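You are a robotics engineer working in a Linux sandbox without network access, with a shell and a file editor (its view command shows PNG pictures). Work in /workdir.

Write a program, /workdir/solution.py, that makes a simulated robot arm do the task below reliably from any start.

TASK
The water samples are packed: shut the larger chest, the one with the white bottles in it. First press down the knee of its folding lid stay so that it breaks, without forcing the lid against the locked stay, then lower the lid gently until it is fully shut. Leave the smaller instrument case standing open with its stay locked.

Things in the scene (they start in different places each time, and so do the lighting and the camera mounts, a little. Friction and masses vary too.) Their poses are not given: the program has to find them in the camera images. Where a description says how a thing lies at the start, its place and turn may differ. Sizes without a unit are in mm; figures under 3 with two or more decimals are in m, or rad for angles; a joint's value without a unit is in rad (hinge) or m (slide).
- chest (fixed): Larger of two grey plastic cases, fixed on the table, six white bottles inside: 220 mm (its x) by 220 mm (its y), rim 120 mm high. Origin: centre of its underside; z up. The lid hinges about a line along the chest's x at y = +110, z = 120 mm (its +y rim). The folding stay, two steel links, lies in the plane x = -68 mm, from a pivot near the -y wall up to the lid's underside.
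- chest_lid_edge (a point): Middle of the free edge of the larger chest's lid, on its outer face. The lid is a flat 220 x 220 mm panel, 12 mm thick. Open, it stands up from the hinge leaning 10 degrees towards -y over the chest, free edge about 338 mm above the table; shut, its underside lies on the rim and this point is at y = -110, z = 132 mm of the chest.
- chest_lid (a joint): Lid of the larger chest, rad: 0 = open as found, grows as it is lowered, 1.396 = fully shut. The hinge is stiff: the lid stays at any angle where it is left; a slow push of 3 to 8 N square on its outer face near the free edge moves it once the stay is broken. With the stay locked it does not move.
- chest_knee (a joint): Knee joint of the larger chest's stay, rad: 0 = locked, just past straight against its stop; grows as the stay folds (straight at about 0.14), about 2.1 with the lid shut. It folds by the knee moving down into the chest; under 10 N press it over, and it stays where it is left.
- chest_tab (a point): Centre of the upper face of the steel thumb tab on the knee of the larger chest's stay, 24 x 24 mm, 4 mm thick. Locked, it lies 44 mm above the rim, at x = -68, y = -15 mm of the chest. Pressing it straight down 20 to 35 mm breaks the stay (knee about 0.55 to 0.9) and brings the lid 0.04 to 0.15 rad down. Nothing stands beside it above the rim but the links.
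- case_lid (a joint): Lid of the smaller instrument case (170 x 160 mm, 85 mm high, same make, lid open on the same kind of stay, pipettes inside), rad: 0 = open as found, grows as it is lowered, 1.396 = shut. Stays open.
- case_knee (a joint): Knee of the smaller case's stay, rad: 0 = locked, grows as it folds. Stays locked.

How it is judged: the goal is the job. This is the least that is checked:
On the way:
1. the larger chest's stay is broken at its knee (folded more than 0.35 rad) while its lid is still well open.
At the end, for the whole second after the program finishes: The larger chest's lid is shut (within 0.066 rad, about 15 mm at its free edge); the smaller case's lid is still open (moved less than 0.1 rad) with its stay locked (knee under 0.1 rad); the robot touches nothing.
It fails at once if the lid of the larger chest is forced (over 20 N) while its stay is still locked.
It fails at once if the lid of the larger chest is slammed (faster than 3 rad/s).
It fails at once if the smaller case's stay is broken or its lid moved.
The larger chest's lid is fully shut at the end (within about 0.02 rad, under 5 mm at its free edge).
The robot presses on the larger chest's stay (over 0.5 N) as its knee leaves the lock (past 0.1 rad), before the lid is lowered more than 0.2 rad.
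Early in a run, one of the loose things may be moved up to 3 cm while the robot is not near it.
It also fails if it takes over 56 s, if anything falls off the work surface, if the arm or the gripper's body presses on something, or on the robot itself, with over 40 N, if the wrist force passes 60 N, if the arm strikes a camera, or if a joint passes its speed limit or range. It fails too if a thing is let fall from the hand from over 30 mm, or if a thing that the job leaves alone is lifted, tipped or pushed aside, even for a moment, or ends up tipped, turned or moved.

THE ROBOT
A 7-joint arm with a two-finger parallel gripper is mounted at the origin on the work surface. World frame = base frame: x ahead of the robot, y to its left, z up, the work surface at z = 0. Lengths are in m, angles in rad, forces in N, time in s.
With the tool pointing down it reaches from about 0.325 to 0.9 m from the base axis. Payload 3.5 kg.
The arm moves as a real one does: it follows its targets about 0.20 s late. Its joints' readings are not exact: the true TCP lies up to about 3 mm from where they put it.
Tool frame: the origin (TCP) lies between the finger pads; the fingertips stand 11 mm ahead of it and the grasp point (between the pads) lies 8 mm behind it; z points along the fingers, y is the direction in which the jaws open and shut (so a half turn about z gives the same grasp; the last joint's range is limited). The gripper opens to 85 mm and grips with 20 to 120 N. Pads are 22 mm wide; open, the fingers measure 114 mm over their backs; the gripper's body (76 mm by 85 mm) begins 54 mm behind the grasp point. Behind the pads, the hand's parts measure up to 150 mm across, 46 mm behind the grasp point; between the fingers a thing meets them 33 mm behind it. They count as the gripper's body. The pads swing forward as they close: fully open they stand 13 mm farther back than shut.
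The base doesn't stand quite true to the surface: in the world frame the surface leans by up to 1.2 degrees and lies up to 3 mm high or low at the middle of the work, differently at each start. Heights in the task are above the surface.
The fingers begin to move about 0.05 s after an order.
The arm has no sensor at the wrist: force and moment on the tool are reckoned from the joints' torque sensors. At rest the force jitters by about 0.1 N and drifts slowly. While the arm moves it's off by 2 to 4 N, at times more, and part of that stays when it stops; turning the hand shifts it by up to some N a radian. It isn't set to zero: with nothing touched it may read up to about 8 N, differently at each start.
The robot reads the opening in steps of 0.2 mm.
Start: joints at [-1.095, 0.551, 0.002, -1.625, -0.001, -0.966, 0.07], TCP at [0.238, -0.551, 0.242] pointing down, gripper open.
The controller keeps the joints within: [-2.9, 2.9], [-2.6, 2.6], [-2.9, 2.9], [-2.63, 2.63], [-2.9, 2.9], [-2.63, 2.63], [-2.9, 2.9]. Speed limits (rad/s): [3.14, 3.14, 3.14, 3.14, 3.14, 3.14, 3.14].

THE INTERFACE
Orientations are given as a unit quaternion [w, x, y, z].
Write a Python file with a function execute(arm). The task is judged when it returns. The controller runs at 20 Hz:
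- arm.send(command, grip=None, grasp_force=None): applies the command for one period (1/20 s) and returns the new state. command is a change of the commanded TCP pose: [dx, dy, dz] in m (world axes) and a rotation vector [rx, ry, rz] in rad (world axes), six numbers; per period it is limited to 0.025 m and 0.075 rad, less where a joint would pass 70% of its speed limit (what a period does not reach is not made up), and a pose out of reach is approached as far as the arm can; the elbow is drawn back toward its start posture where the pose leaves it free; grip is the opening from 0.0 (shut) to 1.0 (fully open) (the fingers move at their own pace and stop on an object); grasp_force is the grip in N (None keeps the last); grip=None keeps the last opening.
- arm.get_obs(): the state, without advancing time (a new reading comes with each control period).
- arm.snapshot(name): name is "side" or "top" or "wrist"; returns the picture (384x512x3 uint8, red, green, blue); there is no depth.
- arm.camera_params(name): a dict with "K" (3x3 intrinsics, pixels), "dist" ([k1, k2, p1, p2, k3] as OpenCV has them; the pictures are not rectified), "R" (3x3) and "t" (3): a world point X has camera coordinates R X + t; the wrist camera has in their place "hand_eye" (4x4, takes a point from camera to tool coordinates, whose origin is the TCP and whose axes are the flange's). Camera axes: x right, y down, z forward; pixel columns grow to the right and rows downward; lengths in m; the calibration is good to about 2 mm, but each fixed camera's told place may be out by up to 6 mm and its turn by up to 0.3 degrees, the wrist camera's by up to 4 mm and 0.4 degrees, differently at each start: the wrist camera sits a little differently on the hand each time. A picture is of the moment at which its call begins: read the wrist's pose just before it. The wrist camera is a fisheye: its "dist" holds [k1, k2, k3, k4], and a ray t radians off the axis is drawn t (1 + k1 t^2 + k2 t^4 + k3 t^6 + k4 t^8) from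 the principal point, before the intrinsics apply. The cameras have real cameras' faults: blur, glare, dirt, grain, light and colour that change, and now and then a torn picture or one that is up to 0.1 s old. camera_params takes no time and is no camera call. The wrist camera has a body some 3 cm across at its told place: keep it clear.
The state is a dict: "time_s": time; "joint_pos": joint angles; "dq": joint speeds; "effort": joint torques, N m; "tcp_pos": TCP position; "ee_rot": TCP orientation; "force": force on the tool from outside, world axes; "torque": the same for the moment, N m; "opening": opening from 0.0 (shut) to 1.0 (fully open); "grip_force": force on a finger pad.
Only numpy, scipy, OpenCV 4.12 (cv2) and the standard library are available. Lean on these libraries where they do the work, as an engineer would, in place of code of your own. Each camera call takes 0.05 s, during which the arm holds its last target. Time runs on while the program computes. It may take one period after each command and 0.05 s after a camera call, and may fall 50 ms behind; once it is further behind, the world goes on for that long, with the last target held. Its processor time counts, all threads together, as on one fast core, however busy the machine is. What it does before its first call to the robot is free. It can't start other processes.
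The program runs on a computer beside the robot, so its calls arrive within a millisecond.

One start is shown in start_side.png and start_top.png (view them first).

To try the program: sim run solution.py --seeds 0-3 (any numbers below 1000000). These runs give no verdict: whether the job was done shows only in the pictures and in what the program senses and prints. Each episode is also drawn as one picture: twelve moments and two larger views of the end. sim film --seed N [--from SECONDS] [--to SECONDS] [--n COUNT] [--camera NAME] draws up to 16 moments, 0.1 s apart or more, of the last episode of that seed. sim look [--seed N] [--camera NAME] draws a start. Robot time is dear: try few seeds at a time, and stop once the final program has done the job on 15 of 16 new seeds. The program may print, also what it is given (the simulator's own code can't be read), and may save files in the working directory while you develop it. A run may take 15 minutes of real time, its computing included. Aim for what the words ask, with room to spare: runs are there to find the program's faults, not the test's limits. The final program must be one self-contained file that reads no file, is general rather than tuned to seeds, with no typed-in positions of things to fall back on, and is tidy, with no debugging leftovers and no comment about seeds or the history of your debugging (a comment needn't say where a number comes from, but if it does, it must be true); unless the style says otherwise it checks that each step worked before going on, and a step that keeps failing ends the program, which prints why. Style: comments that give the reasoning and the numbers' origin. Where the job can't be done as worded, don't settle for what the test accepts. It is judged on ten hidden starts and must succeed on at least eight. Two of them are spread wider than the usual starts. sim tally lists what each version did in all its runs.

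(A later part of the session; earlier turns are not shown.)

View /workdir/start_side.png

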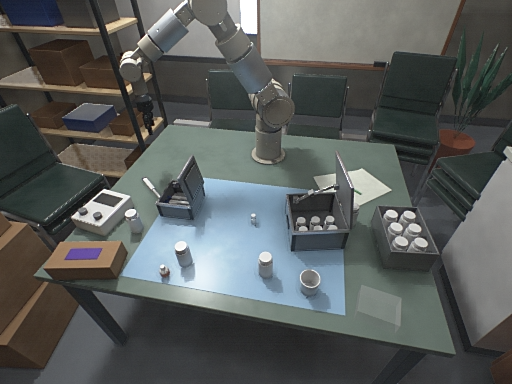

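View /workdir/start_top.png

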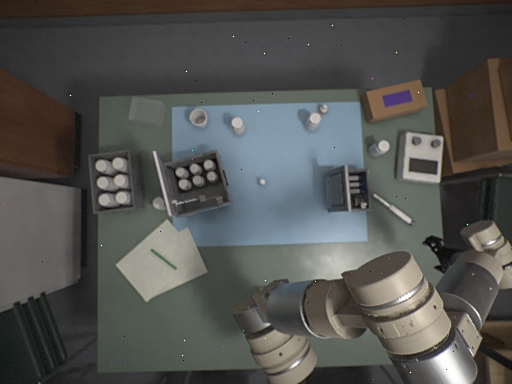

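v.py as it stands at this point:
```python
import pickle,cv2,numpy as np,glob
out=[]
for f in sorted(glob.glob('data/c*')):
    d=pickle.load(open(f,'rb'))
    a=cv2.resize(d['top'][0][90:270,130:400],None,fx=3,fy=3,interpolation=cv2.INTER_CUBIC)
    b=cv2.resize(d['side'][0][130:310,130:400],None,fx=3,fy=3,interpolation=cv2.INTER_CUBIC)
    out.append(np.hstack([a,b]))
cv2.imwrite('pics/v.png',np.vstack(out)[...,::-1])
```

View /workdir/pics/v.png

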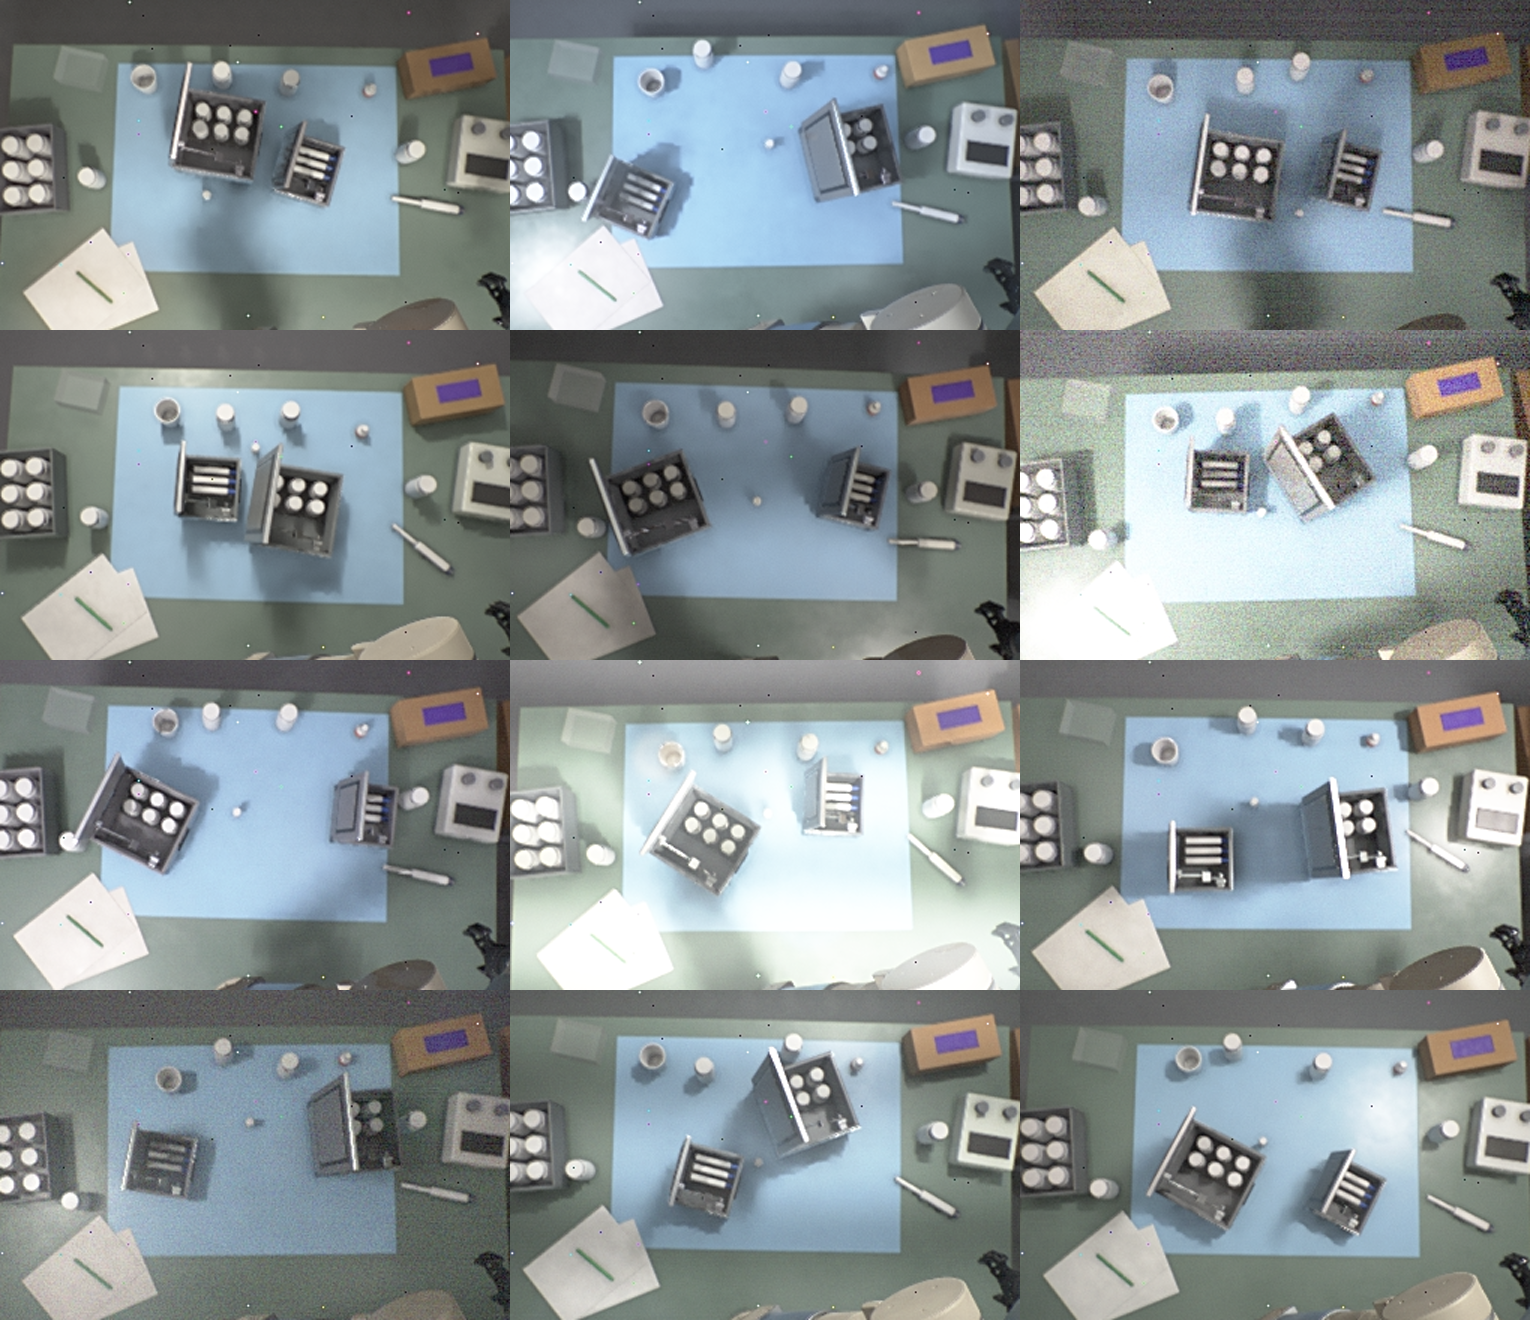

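```bash
cd /workdir; cat > per.py <<'E'
import numpy as np, cv2
from dataclasses import dataclass
from scipy.optimize import least_squares
from scipy.spatial.transform import Rotation as Rot

LID_T=0.012
LID_OPEN=1.396
@dataclass(frozen=True)
class Box:
    sx: float
    sy: float
    h: float
CHEST=Box(0.22,0.22,0.12)
CASE=Box(0.17,0.16,0.085)

def rigid(R,t):
    T=np.eye(4);T[:3,:3]=R;T[:3,3]=t;return T
def apply(T,p): return np.asarray(p)@T[:3,:3].T+T[:3,3]
def rotz(a): return Rot.from_euler('z',a).as_matrix()
def lid_frame(box,angle):
    return rigid(Rot.from_euler('x',angle-LID_OPEN).as_matrix(),[0,box.sy/2,box.h])

class View:
    def __init__(s,img,par,T_cam,fisheye):
        s.img=img; s.K=par['K']; s.dist=np.asarray(par['dist'],float); s.T=T_cam; s.fisheye=fisheye
        s.centre=np.linalg.inv(T_cam)[:3,3]
        f=np.log(cv2.GaussianBlur(img.astype(np.float32),(0,0),0.8)+20)
        s.f=f
    def project_cam(s,p):
        x,y,z=p[...,0],p[...,1],np.maximum(p[...,2],1e-3)
        if s.fisheye:
            r=np.hypot(x,y)+1e-12;t=np.arctan2(r,z)
            g=t*np.polyval(np.r_[s.dist[::-1],1],t*t)/r
            u,v=x*g,y*g
        else:
            k1,k2,p1,p2,k3=s.dist
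            x,y=x/z,y/z;r2=np.minimum(x*x+y*y,1.5)
            g=1+r2*(k1+r2*(k2+r2*k3))
            u=x*g+2*p1*x*y+p2*(r2+2*x*x);v=y*g+p1*(r2+2*y*y)+2*p2*x*y
        return np.stack([s.K[0,0]*u+s.K[0,2],s.K[1,1]*v+s.K[1,2]],-1)
    def project(s,p): return s.project_cam(apply(s.T,p))

def coarse(views,box,n=12):
    cell=0.004;half=0.62;N=int(2*half/cell)+1;c0=np.array([0.6,0.0])
    ax=(np.arange(N)-N//2)*cell
    X,Y=np.meshgrid(ax+c0[0],ax+c0[1])
    top=apply(lid_frame(box,0),[0,-box.sy,LID_T/2])
    hx,hy=box.sx/2,box.sy/2
    # (height, axis, offset x, offset y, length, weight)
    lines={box.h:[(0,0,-hy,box.sx,1),(0,0,hy,box.sx,.5),(1,hx,0,box.sy,1),(1,-hx,0,box.sy,1)],
           top[2]:[(0,0,top[1],box.sx,2)],
           0.0:[(0,0,-hy,box.sx,.5),(0,0,hy,box.sx,.5),(1,hx,0,box.sy,.5),(1,-hx,0,box.sy,.5)]}
    tens={}
    for z in lines:
        acc=0
        for v in views:
            uv=v.project(np.dstack([X,Y,np.full_like(X,z)])).astype(np.float32)
            w=cv2.remap(v.f,uv,None,cv2.INTER_LINEAR,borderMode=cv2.BORDER_REPLICATE)
            gx=cv2.Sobel(w,-1,1,0)/8;gy=cv2.Sobel(w,-1,0,1)/8
            a,b,c=(gx*gx).mean(2),(gy*gy).mean(2),(gx*gy).mean(2)
            acc=acc+np.dstack([a-b,2*c])/(a+b+0.03**2)[...,None]
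        tens[z]=acc
    cands=[]
    for yaw in np.radians(np.arange(-180,180,3)):
        c,s=np.cos(yaw),np.sin(yaw);m=N//2
        M=np.array([[c,-s,m-c*m+s*m],[s,c,m-s*m-c*m]])
        S=np.zeros((N,N),np.float32)
        for z,ls in lines.items():
            e=tens[z]@np.float32([np.cos(2*yaw),np.sin(2*yaw)])
            e=cv2.warpAffine(e,M,(N,N),flags=cv2.INTER_LINEAR|cv2.WARP_INVERSE_MAP)
            for axis,ox,oy,L,w in ls:
                k=int(L/cell)|1
                r=cv2.blur(np.maximum(e if axis else -e,0)**2,(3,k) if axis else (k,3))
                S+=w*np.roll(np.sqrt(np.maximum(r,0)),(-round(oy/cell),-round(ox/cell)),(0,1))
        S[np.hypot(X-c0[0],Y-c0[1])>0.48]=0
        for _ in range(2):
            _,sc,_,(i,j)=cv2.minMaxLoc(S)
            p=c0+np.array([[c,-s],[s,c]])@[ax[i],ax[j]]
            cands.append((sc,p[0],p[1],yaw));cv2.circle(S,(i,j),10,0,-1)
    cands.sort(reverse=True);out=[]
    for c in cands:
        if all(np.hypot(c[1]-o[1],c[2]-o[2])>0.025 or abs(np.angle(np.exp(1j*(c[3]-o[3]))))>0.2 for o in out): out.append(c)
        if len(out)==n:break
    return out

def cuboid_edges(lo,hi):
    E=[]
    for a in range(3):
        b,c=[i for i in range(3) if i!=a]
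        for u in (lo,hi):
            for v in (lo,hi):
                p=np.zeros(3);p[b]=u[b];p[c]=v[c];q=p.copy();p[a]=lo[a];q[a]=hi[a];E.append((p,q))
    return np.array(E)
def hidden(p,eye,lo,hi):
    d=eye-p;d=np.where(abs(d)<1e-9,1e-9,d)
    a=(np.asarray(lo)+5e-4-p)/d;b=(np.asarray(hi)-5e-4-p)/d
    return np.maximum(np.minimum(a,b).max(1),0)<np.minimum(np.maximum(a,b).min(1),1)
def outline(box,eye,angle=0,step=0.008):
    parts=[(np.eye(4),(-box.sx/2,-box.sy/2,0),(box.sx/2,box.sy/2,box.h)),(lid_frame(box,angle),(-box.sx/2,-box.sy,0),(box.sx/2,0,LID_T))]
    P=[];D=[]
    for T,lo,hi in parts:
        for p,q in apply(T,cuboid_edges(lo,hi)):
            L=np.linalg.norm(q-p);n=int(L/step)
            if n<2: continue
            P.append(p+np.outer((np.arange(n)+.5)/n,q-p));D.append(np.tile((q-p)/L,(n,1)))
    P=np.vstack(P);D=np.vstack(D);ok=np.ones(len(P),bool)
    for T,lo,hi in parts:
        Ti=np.linalg.inv(T);ok&=~hidden(apply(Ti,P),apply(Ti,eye),lo,hi)
    return P[ok],D[ok]
def draw(v,T,box,angle=0,k=3,col=(255,0,0),im=None):
    if im is None: im=cv2.resize(v.img,None,fx=k,fy=k,interpolation=cv2.INTER_CUBIC)
    P,D=outline(box,apply(np.linalg.inv(T),v.centre),angle)
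    for u in v.project(apply(T,P)): cv2.circle(im,tuple(np.round((u+.5)*k-.5).astype(int).tolist()),1,col,-1)
    return im
E
cat > t.py <<'E'
from per import *
import pickle,glob,time
out=[]
for f in sorted(glob.glob('data/c*')):
    d=pickle.load(open(f,'rb'))
    vs=[View(np.median(d[n],0).astype(np.uint8),d[n+'_p'],rigid(d[n+'_p']['R'],d[n+'_p']['t']),False) for n in ('top','side')]
    ims=[None,None]
    for b in (CHEST,CASE):
        t=time.process_time();c=coarse(vs,b);print(time.process_time()-t);print(np.round(c[:5],3))
        T=rigid(rotz(c[0][3]),[c[0][1],c[0][2],0])
        ims=[draw(v,T,b,im=i) for v,i in zip(vs,ims)]
    out.append(np.hstack([ims[0][270:810,390:1200],ims[1][390:930,390:1200]]))
cv2.imwrite('pics/v.png',np.vstack(out)[...,::-1])
E
python3 t.py
```

View /workdir/pics/v.png

```text
1.689207099
[[ 8.431  0.495  0.287 -0.471]
 [ 6.679  0.501  0.291 -0.681]
 [ 6.596  0.499  0.289  1.047]
 [ 6.139  0.568  0.249 -0.524]
 [ 5.884  0.571  0.419  2.67 ]]
1.32532811
[[10.202  0.483 -0.096  0.471]
 [ 8.453  0.477 -0.094 -1.1  ]
 [ 8.445  0.481 -0.101  0.681]
 [ 8.051  0.481 -0.092 -2.67 ]
 [ 8.039  0.49  -0.1    0.262]]
1.3636304089999998
[[ 7.822  0.597 -0.276  0.471]
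 [ 6.513  0.507  0.119 -3.037]
 [ 6.418  0.603 -0.265  0.681]
 [ 6.078  0.6   -0.274 -1.1  ]
 [ 6.049  0.599 -0.274  0.262]]
1.44420912
[[10.025  0.475  0.152  0.105]
 [ 8.646  0.472  0.152 -1.571]
 [ 8.342  0.475  0.15  -0.105]
 [ 8.093  0.476  0.148 -3.142]
 [ 7.965  0.475  0.152  1.676]]
```

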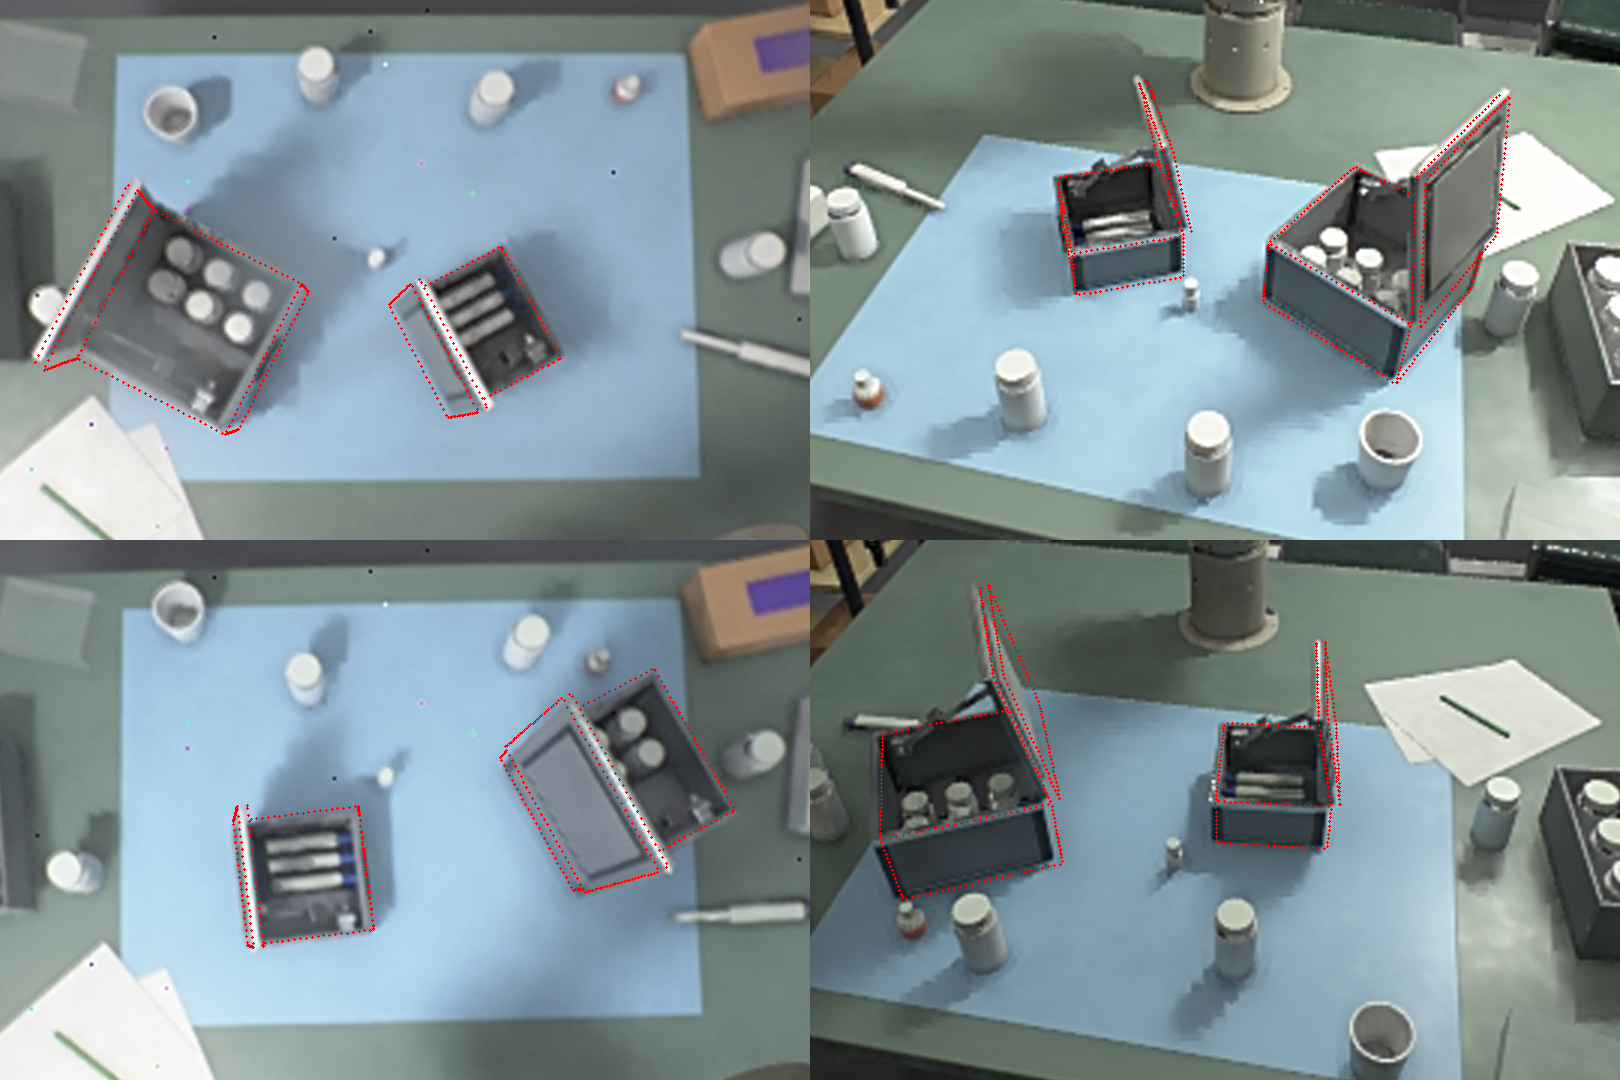

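```bash
cd /workdir; cat per.py > exp.py; cat >> exp.py <<'E'
import pickle,os
def pose(o): return rigid(Rot.from_quat(o['ee_rot'],scalar_first=True).as_matrix(),o['tcp_pos'])
def execute(arm):
    d={'obs':arm.get_obs(),'log':[],'w':[]}
    for n in ('side','top'):
        d[n]=[arm.snapshot(n) for _ in range(3)];d[n+'_p']=arm.camera_params(n)
    d['wrist_p']=arm.camera_params('wrist')
    vs=[View(np.median(d[n],0).astype(np.uint8),d[n+'_p'],rigid(d[n+'_p']['R'],d[n+'_p']['t']),False) for n in ('top','side')]
    c=coarse(vs,CHEST)[0];print(c,arm.get_obs()['time_s']);T=rigid(rotz(c[3]),[c[1],c[2],0]);d['T']=T
    cmd=[pose(arm.get_obs())]
    def go(G,v=0.35):
        A=cmd[0];dp=G[:3,3]-A[:3,3];dr=Rot.from_matrix(G[:3,:3]@A[:3,:3].T).as_rotvec()
        n=int(max(np.linalg.norm(dp)/v,np.linalg.norm(dr)/0.8,0.4)*20)+1
        s=np.diff(.5-.5*np.cos(np.linspace(0,np.pi,n+1)))
        for k in s: d['log'].append(arm.send(np.r_[dp,dr]*k,grip=0.0))
        cmd[0]=G
    def shot():
        for _ in range(10): d['log'].append(arm.send(np.zeros(6)))
        o=arm.get_obs();print(np.round(o['tcp_pos']-cmd[0][:3,3],4),np.round(o['joint_pos'],2),np.round(o['force'],1))
        d['w'].append((pose(o),arm.snapshot('wrist'),arm.snapshot('side'),arm.snapshot('top')))
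    def hand(p,yaw,tilt=0): return T@rigid(Rot.from_euler('x',tilt).as_matrix()@rotz(yaw)@np.diag([1,-1,-1]),p)
    G=cmd[0].copy();G[2,3]=0.42;go(G)
    go(hand([0,-0.03,0.42],0));shot()
    go(hand([-0.04,-0.03,0.40],-np.pi/2));shot()
    go(hand([-0.068,-0.04,0.30],-np.pi/2,0.15));shot()
    go(hand([-0.068,-0.025,0.21],-np.pi/2,0.15));shot()
    go(hand([-0.068,-0.04,0.25],0,0.25));shot()
    pickle.dump(d,open('/workdir/data/e%d.pkl'%len(os.listdir('/workdir/data')),'wb'))
E
sim run exp.py --seeds 0; ls data; cat > v.py <<'E'
import pickle,cv2,numpy as np,glob,sys
d=pickle.load(open(sys.argv[1],'rb'))
im=[cv2.resize(w[1],None,fx=1.5,fy=1.5,interpolation=cv2.INTER_CUBIC) for w in d['w']]
im.append(cv2.resize(d['w'][3][2][60:252,200:456],None,fx=3,fy=3,interpolation=cv2.INTER_CUBIC))
cv2.imwrite('pics/v.png',np.vstack([np.hstack(im[i:i+2]) for i in (0,2,4)])[...,::-1])
E
python3 v.py data/e2.pkl
```

View /workdir/pics/v.png

```text
seed 0: ran (13.41 s, 0.66 s of it while the program computed)
  peaks (forces smoothed over 0.04 s; joint_speed as a share of its limit): {'wrist_N': 2.27, 'joint_speed': 0.39}
  printed:
    (8.431330680847168, np.float64(0.4948445625276313), np.float64(0.287023228972839), np.float64(-0.47123889803846897)) 0.9583
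    [-0.0063 -0.0179  0.0002] [ 0.22  0.21  0.42 -1.65 -0.09 -1.3   1.13] [-1.2  2.3 -3.6]
    [-0.0066 -0.0175 -0.0004] [ 0.61  0.26  0.01 -1.63 -0.   -1.25  2.66] [ 2.3  1.6 -3. ]
    [-0.0057 -0.0168  0.0006] [ 0.65  0.26 -0.04 -1.93  0.11 -0.83  2.58] [ 4.5  0.2 -1.4]
    [-0.006  -0.0164  0.0011] [ 0.66  0.4  -0.04 -2.    0.15 -0.61  2.54] [ 2.2 -1.7 -1.4]
    [-0.0063 -0.0172 -0.0001] [ 0.43  0.24  0.17 -2.11  0.14 -0.58  0.96] [-0.6  1.9 -3.2]
seed 0 drawn, picture: /workdir/pics/film_3_0.png
1 run
c0_1183.pkl
c1_1182.pkl
e2.pkl
```

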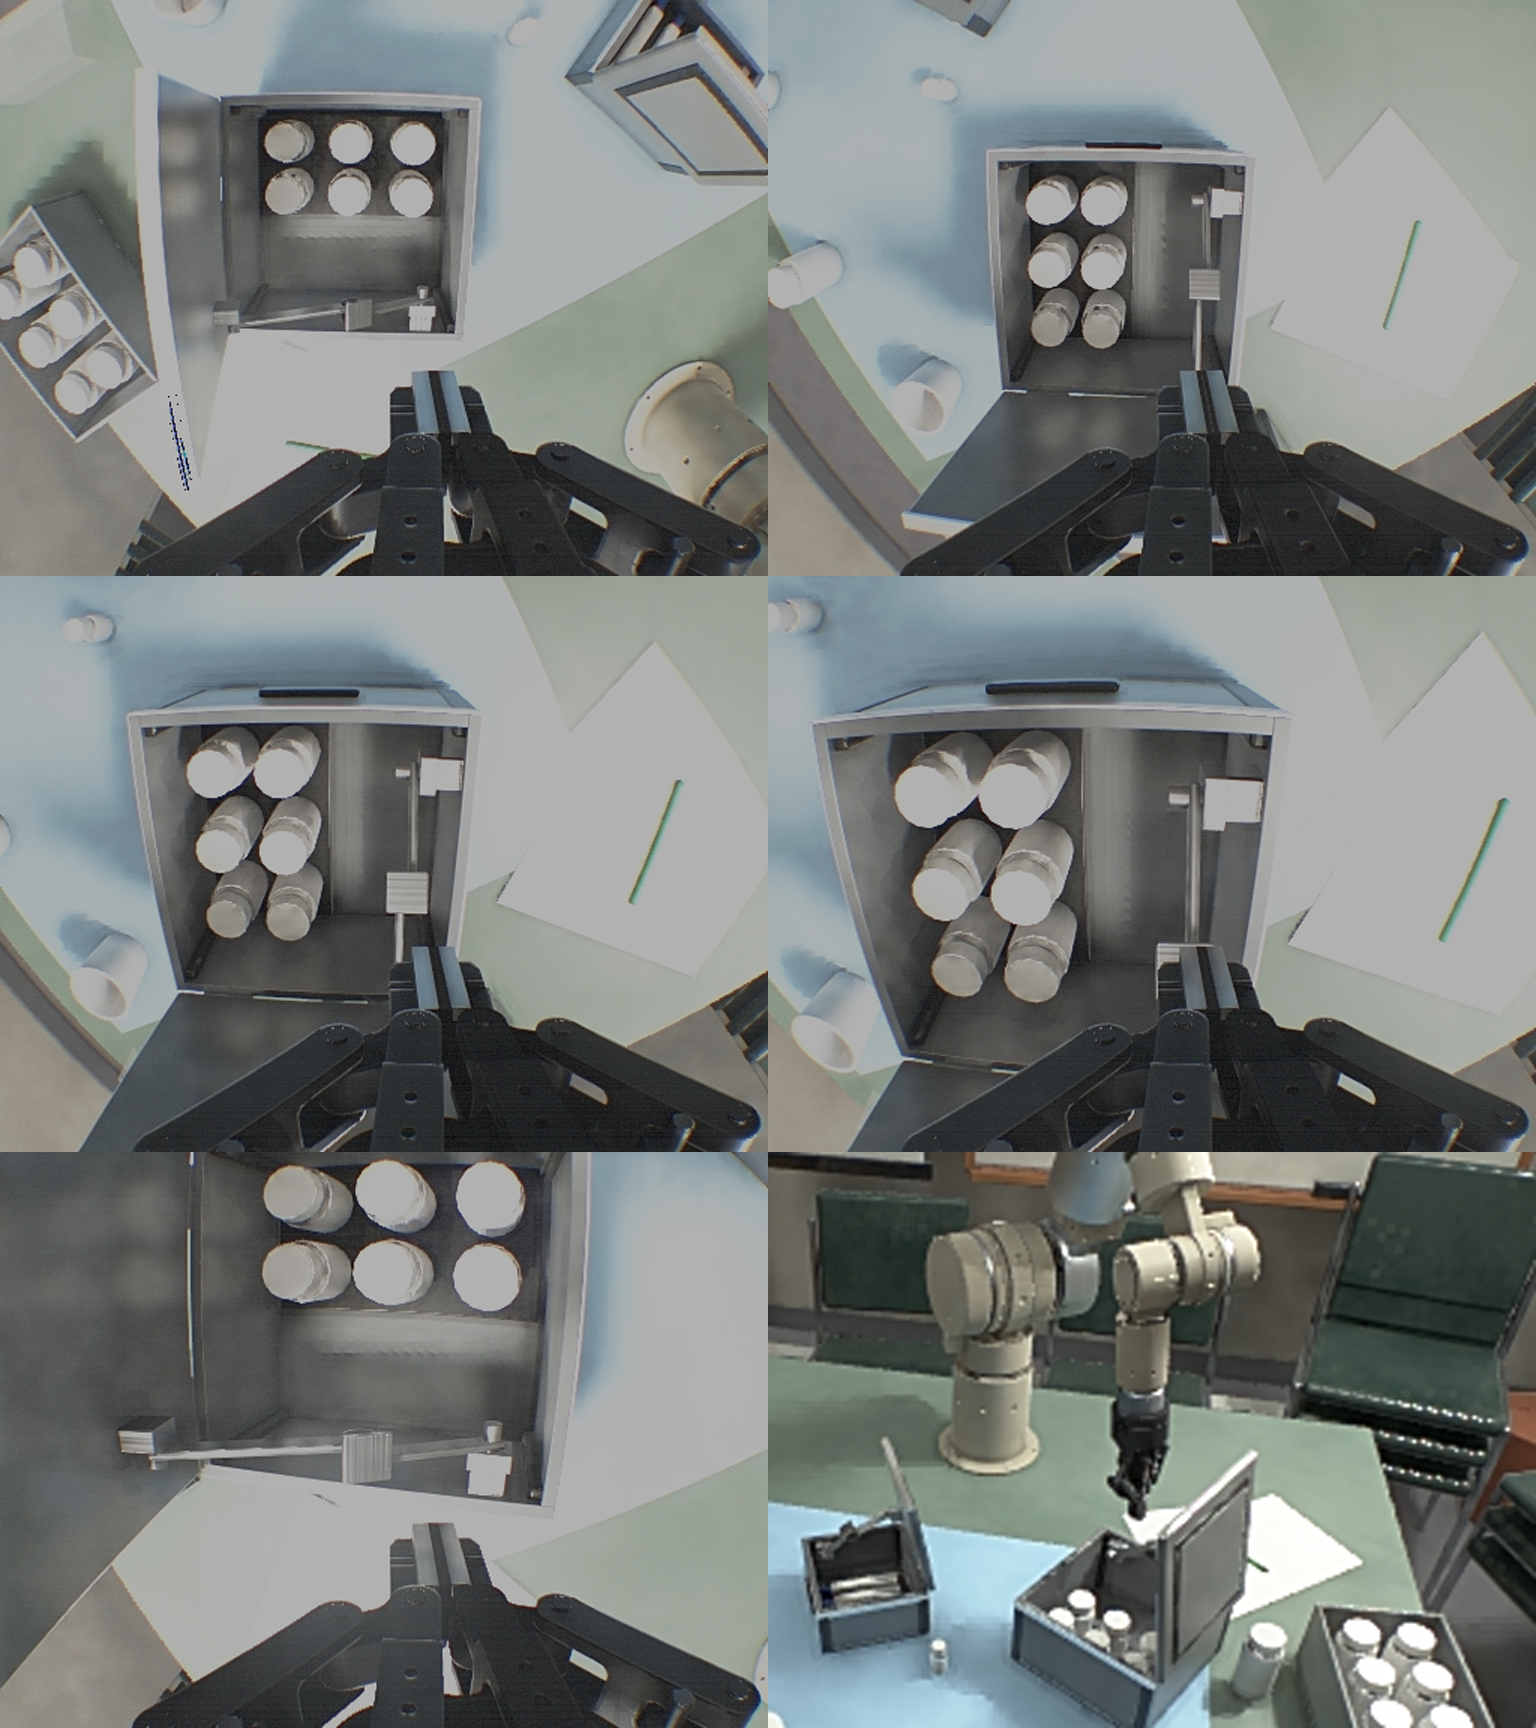

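```bash
cd /workdir; cat > kin.py <<'E'
import numpy as np,pickle,sys
from scipy.optimize import least_squares
from scipy.spatial.transform import Rotation as Rot
d=pickle.load(open('data/e2.pkl','rb'))
Q=np.array([o['joint_pos'] for o in d['log']]);P=np.array([o['tcp_pos'] for o in d['log']]);R=Rot.from_quat([o['ee_rot'] for o in d['log']],scalar_first=True)
import itertools
def rots(Q,s):
    r=Rot.identity(len(Q));out=[]
    for i in range(7):
        r=r*Rot.from_euler('zy'[i%2],s[i]*Q[:,i]);out.append(r)
    return out
best=[]
for s in itertools.product([1,-1],repeat=7):
    r=rots(Q,s)[-1].inv()*R;m=r.mean();best.append(((m.inv()*r).magnitude().mean(),s,m.as_rotvec()))
best.sort(key=lambda x:x[0]);print(best[:3])
s=best[0][1];rs=[r.as_matrix() for r in rots(Q,s)]
cols=[np.tile([0,0,1.],(len(Q),1))];names=['z0']
for i,a in [(0,0),(0,1),(1,0),(1,2),(2,0),(2,1),(3,0),(3,2),(4,0),(4,1),(5,0),(5,2),(6,0),(6,1)]:
    cols.append(rs[i][:,:,a]);names.append((i+1,'xyz'[a]))
A=np.stack(cols,-1).reshape(-1,len(cols));x,res,_,sv=np.linalg.lstsq(A,P.ravel(),rcond=None)
print(dict(zip(names,np.round(x,4).tolist())),np.sqrt(res/len(A)),sv[-1])
F=np.array([o['force'] for o in d['log']]);print(np.round(F[::6],1))
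E
python3 kin.py
cat > t.py <<'E'
from per import *
import pickle,glob,time
d=pickle.load(open('data/e2.pkl','rb'))
vs=[View(w[1],d['wrist_p'],np.linalg.inv(w[0]@d['wrist_p']['hand_eye']),True) for w in d['w']]
def samples(box,eye,step):
    return outline(box,eye,0,step)
def fit(vs,T,box):
  for rng in (14,10,6,4,3,2,2):
    data=[]
    for v in vs:
        P,D=outline(box,apply(np.linalg.inv(T),v.centre),0,0.005)
        u=v.project(apply(T,P));t=v.project(apply(T,P+D*1e-3))-u;t/=np.linalg.norm(t,axis=1)[:,None];n=t[:,::-1]*[1,-1]
        ok=(u[:,0]>5)&(u[:,0]<506)&(u[:,1]>5)&(u[:,1]<240)
        P,u,n=P[ok],u[ok],n[ok]
        s=np.arange(-rng-.5,rng+.6,.5)
        pr=cv2.remap(v.f,(u[:,None]+s[None,:,None]*n[:,None]).astype(np.float32),None,cv2.INTER_LINEAR)
        g=np.linalg.norm(pr[:,2:]-pr[:,:-2],axis=2);k=g.argmax(1);ok=g.max(1)>0.05
        data.append((v,P[ok],(u+s[1:-1][k,None]*n)[ok],n[ok]))
    def res(x):
        T2=T@rigid(Rot.from_rotvec(x[3:]).as_matrix(),x[:3])
        return np.concatenate([((v.project(apply(T2,P))-m)*n).sum(1) for v,P,m,n in data])
    r=least_squares(res,np.zeros(6),loss='cauchy',f_scale=rng/4);x=r.x
    T=T@rigid(Rot.from_rotvec(x[3:]).as_matrix(),x[:3]);print(np.round(x,4),np.median(abs(r.fun)))
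  return T
im=[]
for v in vs[:4]:
    T=fit([v],d['T'],CHEST);print(T[:3,3],Rot.from_matrix(T[:3,:3]).as_euler('xyz'),apply(T,[-.068,-.015,.164]))
    i=draw(v,T,CHEST,k=2)
    for u in v.project(apply(T,np.array([-.068,-.015,.164])+np.array([[1,1,0],[1,-1,0],[-1,1,0],[-1,-1,0]])*.012)): cv2.circle(i,tuple((u*2+.5).round().astype(int).tolist()),2,(0,255,0),-1)
    im.append(i)
cv2.imwrite('pics/v.png',np.vstack([np.hstack(im[i:i+2]) for i in (0,2)])[...,::-1])
E
python3 t.py
```

View /workdir/pics/v.png

```text
[(np.float64(2.5218937599306044e-16), (1, 1, 1, -1, 1, -1, 1), array([ 1.91485137e-17, -0.00000000e+00,  3.14124510e+00])), (np.float64(0.13540199070986303), (1, 1, 1, -1, -1, -1, 1), array([-0.01128066,  0.05677553, -3.07926027])), (np.float64(0.17694225230649635), (1, -1, 1, 1, 1, 1, 1), array([0.13476761, 0.10384962, 3.13663465]))]
{'z0': 0.3439, (1, 'x'): -0.0, (1, 'y'): 0.1173, (2, 'x'): -0.0, (2, 'z'): 0.5265, (3, 'x'): 0.0, (3, 'y'): -0.0943, (4, 'x'): 0.0, (4, 'z'): 0.3921, (5, 'x'): -0.0, (5, 'y'): -0.0643, (6, 'x'): 0.0, (6, 'z'): 0.3269, (7, 'x'): -0.0, (7, 'y'): -0.0} [1.44808234e-16] 0.1665892145980102
[[ 2.   0.6 -2. ]
 [-0.3  2.1 -3.8]
 [ 1.9  2.3 -1.7]
 [ 1.8  1.  -4.2]
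 [-1.6  2.6 -2.8]
 [ 0.5 -0.1 -3.6]
 [-0.5  0.6 -3.8]
 [ 0.4  1.8 -3.9]
 [-2.8  2.4 -3.3]
 [-0.8  1.8 -3.1]
 [-2.3  3.6 -2.5]
 [-0.8  2.4 -3.4]
 [-1.4  2.1 -3.5]
 [-0.7  1.3 -3.2]
 [-0.5  2.2 -2.5]
 [ 1.   1.2 -3. ]
 [ 2.8 -0.2 -2.7]
 [ 3.7  0.2 -4.2]
 [ 3.  -0.1 -2.7]
 [ 2.8  1.5 -3.3]
 [ 3.   1.6 -3.3]
 [ 4.4  1.  -2. ]
 [ 4.9  0.2 -2.4]
 [ 4.5  0.2 -1.4]
 [ 2.4 -0.7 -0.6]
 [ 2.2 -1.4 -3.3]
 [ 1.9 -1.5 -1.5]
 [ 2.6 -2.2 -2.1]
 [ 1.8 -1.8 -2. ]
 [ 3.4  0.1 -1.7]
 [ 2.5  1.7 -1.5]
 [ 0.8  2.7 -2.4]
 [-1.6  1.6 -3.8]
 [-2.4  2.3 -4. ]
 [-1.2  1.9 -3. ]]
[-0.0051  0.0046 -0.0166 -0.0146  0.0259 -0.0426] 1.467052099403409
[ 0.0033  0.0007  0.0029  0.0131 -0.0106  0.0114] 0.6980309800824143
[ 0.0036 -0.0008  0.0047  0.0059 -0.0139  0.0013] 0.49276446251569406
[ 0.001  -0.      0.0011  0.0023 -0.0019  0.0038] 0.39930531691074256
[-0.      0.0001  0.0001  0.0005 -0.0002 -0.0003] 0.4494283396580323
[-0.     -0.0001 -0.0002 -0.0007 -0.     -0.001 ] 0.4552205287778655
[ 0.0001  0.      0.0001  0.0003 -0.0004  0.0001] 0.4682735719967065
[ 0.49941471  0.28942317 -0.00801335] [ 0.0065916  -0.00129451 -0.49867108] [0.43181881 0.30792386 0.15579605]
[ 0.0013  0.018  -0.0155  0.0744  0.0658 -0.0359] 0.7362525396349653
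[ 4.020e-02  1.000e-04  3.740e-02 -8.000e-03 -4.888e-01  3.100e-03] 0.4523771873124153
[-0.0065  0.001  -0.0067  0.0085  0.0355  0.0026] 0.41163218256326894
[ 0.0005  0.0002  0.0002  0.0006 -0.0068  0.002 ] 0.2707228288498436
[ 0.0001  0.0001 -0.0001 -0.0002 -0.004   0.0001] 0.43115788451650366
[ 0.      0.     -0.0001  0.0006 -0.0009  0.0005] 0.42309683848135493
[ 0.0002  0.      0.0004  0.0001 -0.0012 -0.0002] 0.41080768652306543
[0.53879772 0.2823707  0.01122016] [ 0.07775224 -0.39867639 -0.52983562] [0.41634763 0.32199571 0.13443069]
[ 0.0014  0.0036 -0.0124 -0.0532  0.0587 -0.0151] 0.9231172873000552
[-0.0034 -0.0004  0.0026  0.0006  0.0367  0.0004] 0.8687201407979142
[-0.0003 -0.0004  0.0017  0.0008  0.0047 -0.    ] 0.7768708666791098
[ 0.0004 -0.0001 -0.0001 -0.0019 -0.0033  0.0006] 0.7809939066366949
[ 0.0005 -0.0001 -0.0008 -0.002  -0.005   0.0005] 0.5492448031218432
[ 0.0006 -0.0004  0.0016 -0.0005 -0.0041  0.0004] 0.49474874847002887
[ 0.      0.0002 -0.0013 -0.0005 -0.0005 -0.0007] 0.5151501390404996
[ 0.49552511  0.28957834 -0.00854495] [-0.05714148  0.08676818 -0.48825624] [0.44566194 0.3097116  0.16131769]
[ 0.0071  0.0024 -0.0105 -0.0234 -0.0337  0.0124] 2.6180480745730685
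[ 0.0101  0.0011 -0.0039 -0.0009 -0.119  -0.0245] 2.1384941917897495
[ 0.0045  0.0004  0.0002  0.0051 -0.0553 -0.012 ] 1.0816228024991514
[ 0.0033  0.0003  0.0007  0.0039 -0.0448 -0.0048] 0.9818254264956512
[ 0.001   0.      0.0004  0.0009 -0.0138 -0.0026] 0.9271969017390198
[ 0.0005 -0.0001  0.0002 -0.0017 -0.0066 -0.002 ] 0.7085366225638432
[ 0.0005  0.0001  0.0001  0.0004 -0.0077  0.    ] 0.575000097473422
[ 0.52052118  0.27864901 -0.01054604] [-0.00965305 -0.28164996 -0.5002003 ] [0.41673741 0.32008395 0.12822382]
```

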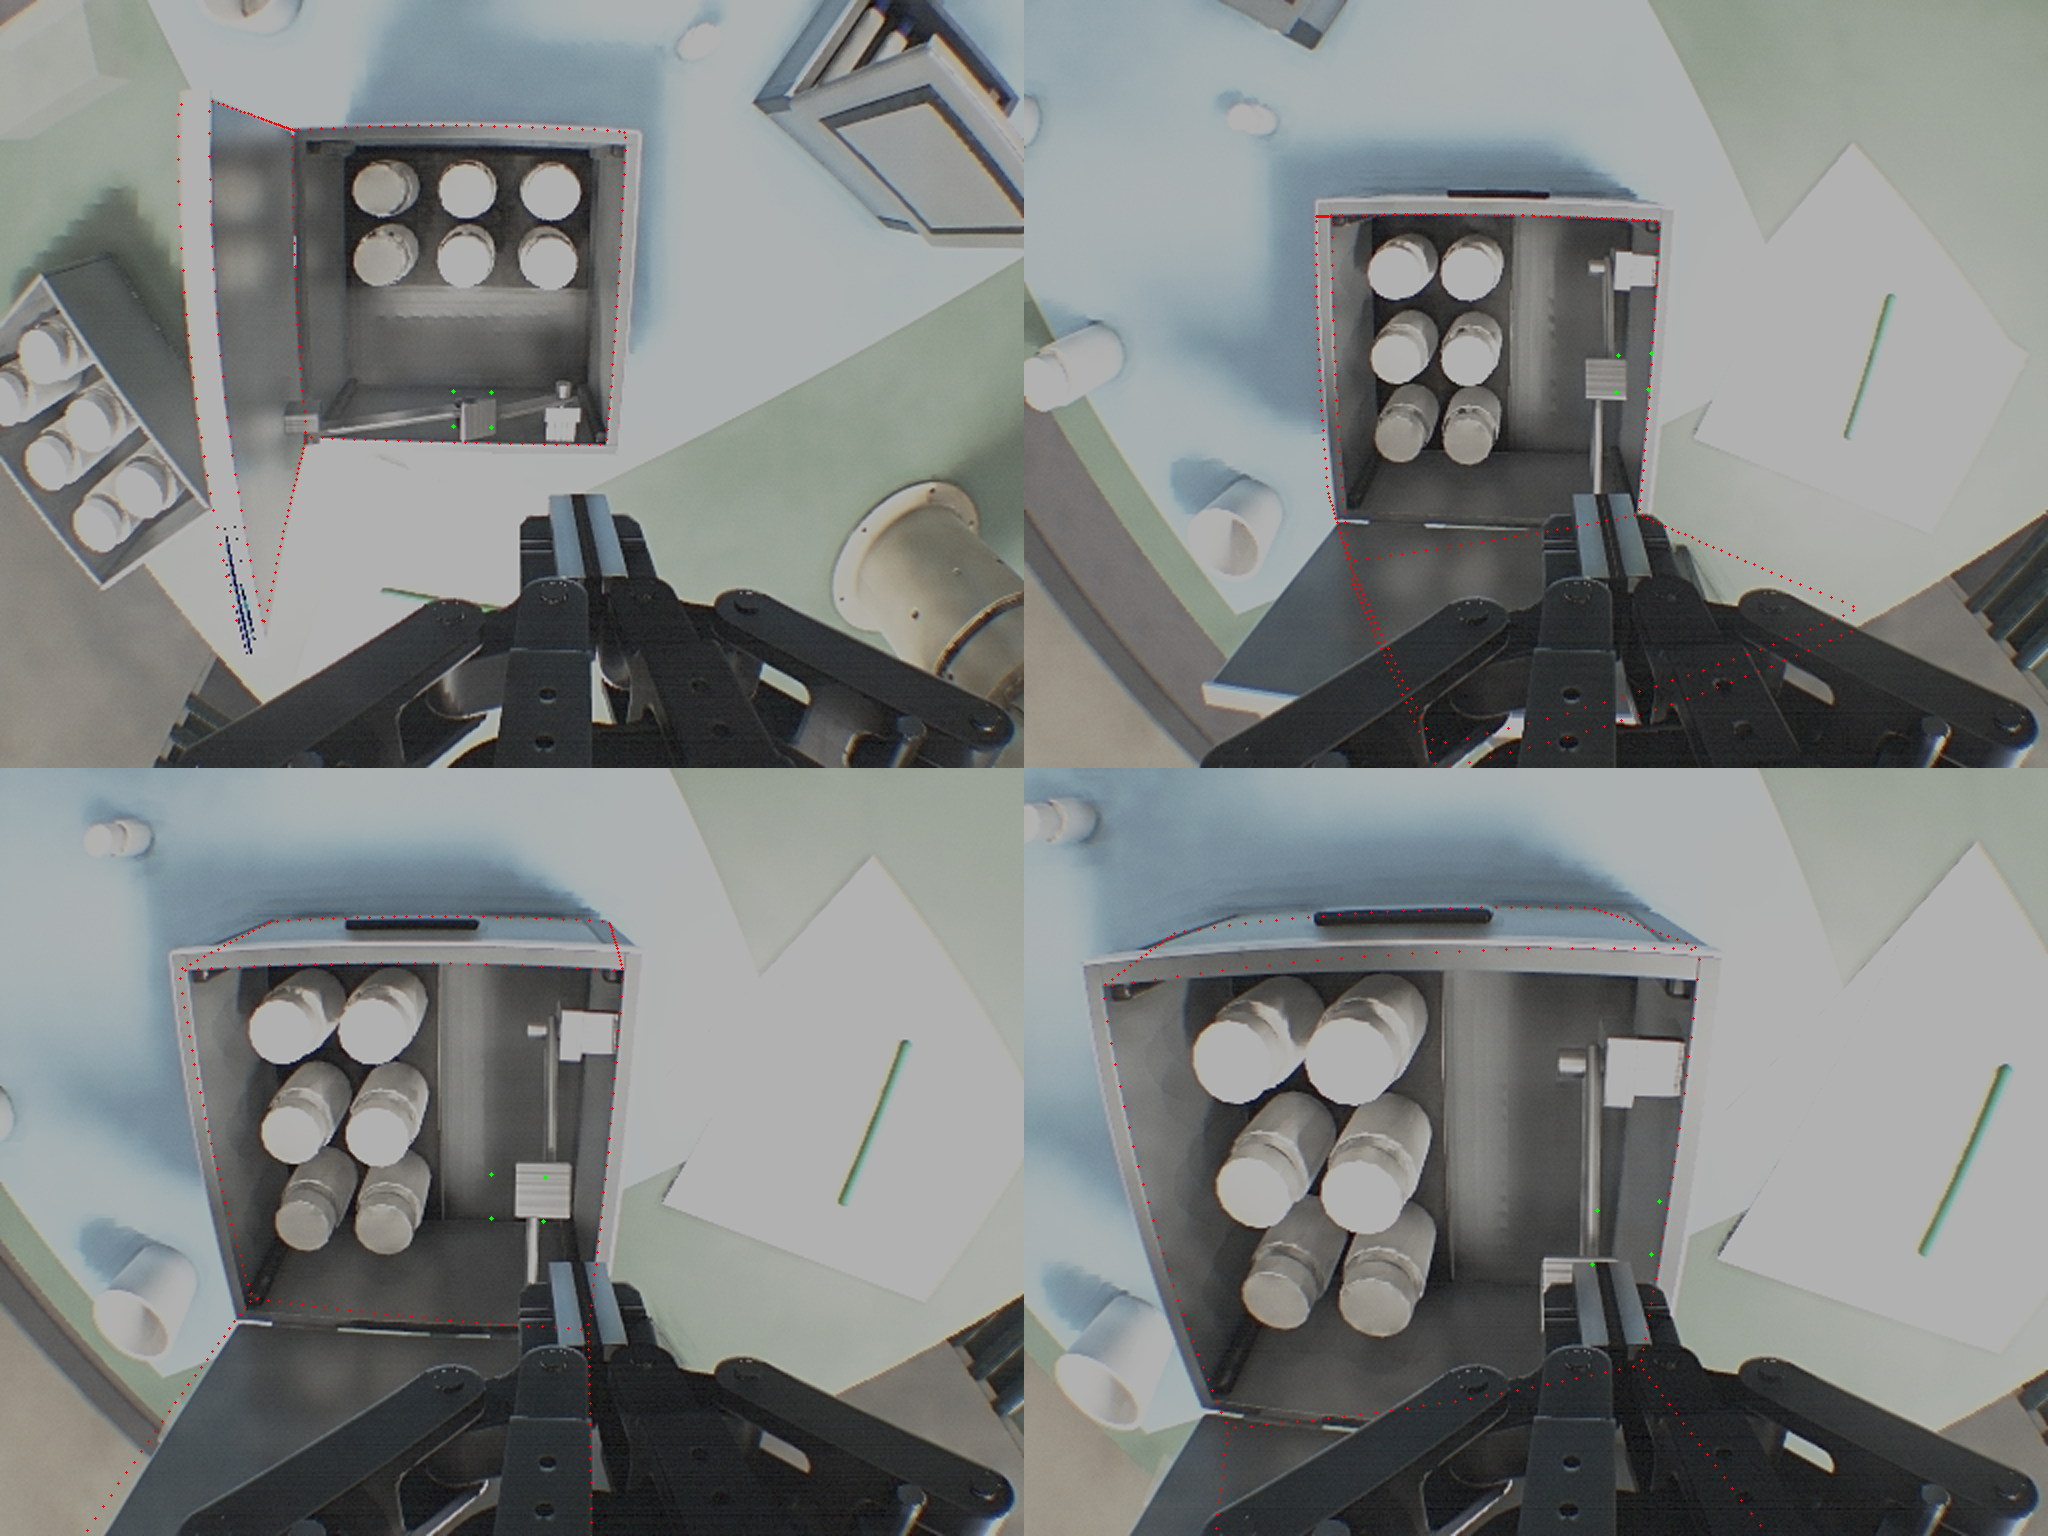

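```bash
cd /workdir; cat > t.py <<'E'
from per import *
import pickle,glob,time
d=pickle.load(open('data/e2.pkl','rb'))
vs=[View(w[1],d['wrist_p'],np.linalg.inv(w[0]@d['wrist_p']['hand_eye']),True) for w in d['w']]
T=rigid(rotz(-.495),[.499,.288,0])
ax=np.arange(-.14,.14,.0005);X,Y=np.meshgrid(ax,-ax)
im=[]
for v in vs:
    uv=v.project(apply(T,np.dstack([X,Y,X*0+.12]))).astype(np.float32)
    i=cv2.remap(v.img,uv,None,cv2.INTER_CUBIC)
    for a in (60,500):
        i[a,::4]=(255,0,0);i[::4,a]=(255,0,0)
    im.append(i)
Y,Z=np.meshgrid(ax,.32-np.arange(560)*.0005)
v=vs[0];im.append(cv2.remap(v.img,v.project(apply(T,np.dstack([Y*0-.068,Y,Z]))).astype(np.float32),None,cv2.INTER_CUBIC))
cv2.imwrite('pics/v.png',np.vstack([np.hstack(im[i:i+3]) for i in (0,3)])[...,::-1])
E
python3 t.py
```

View /workdir/pics/v.png

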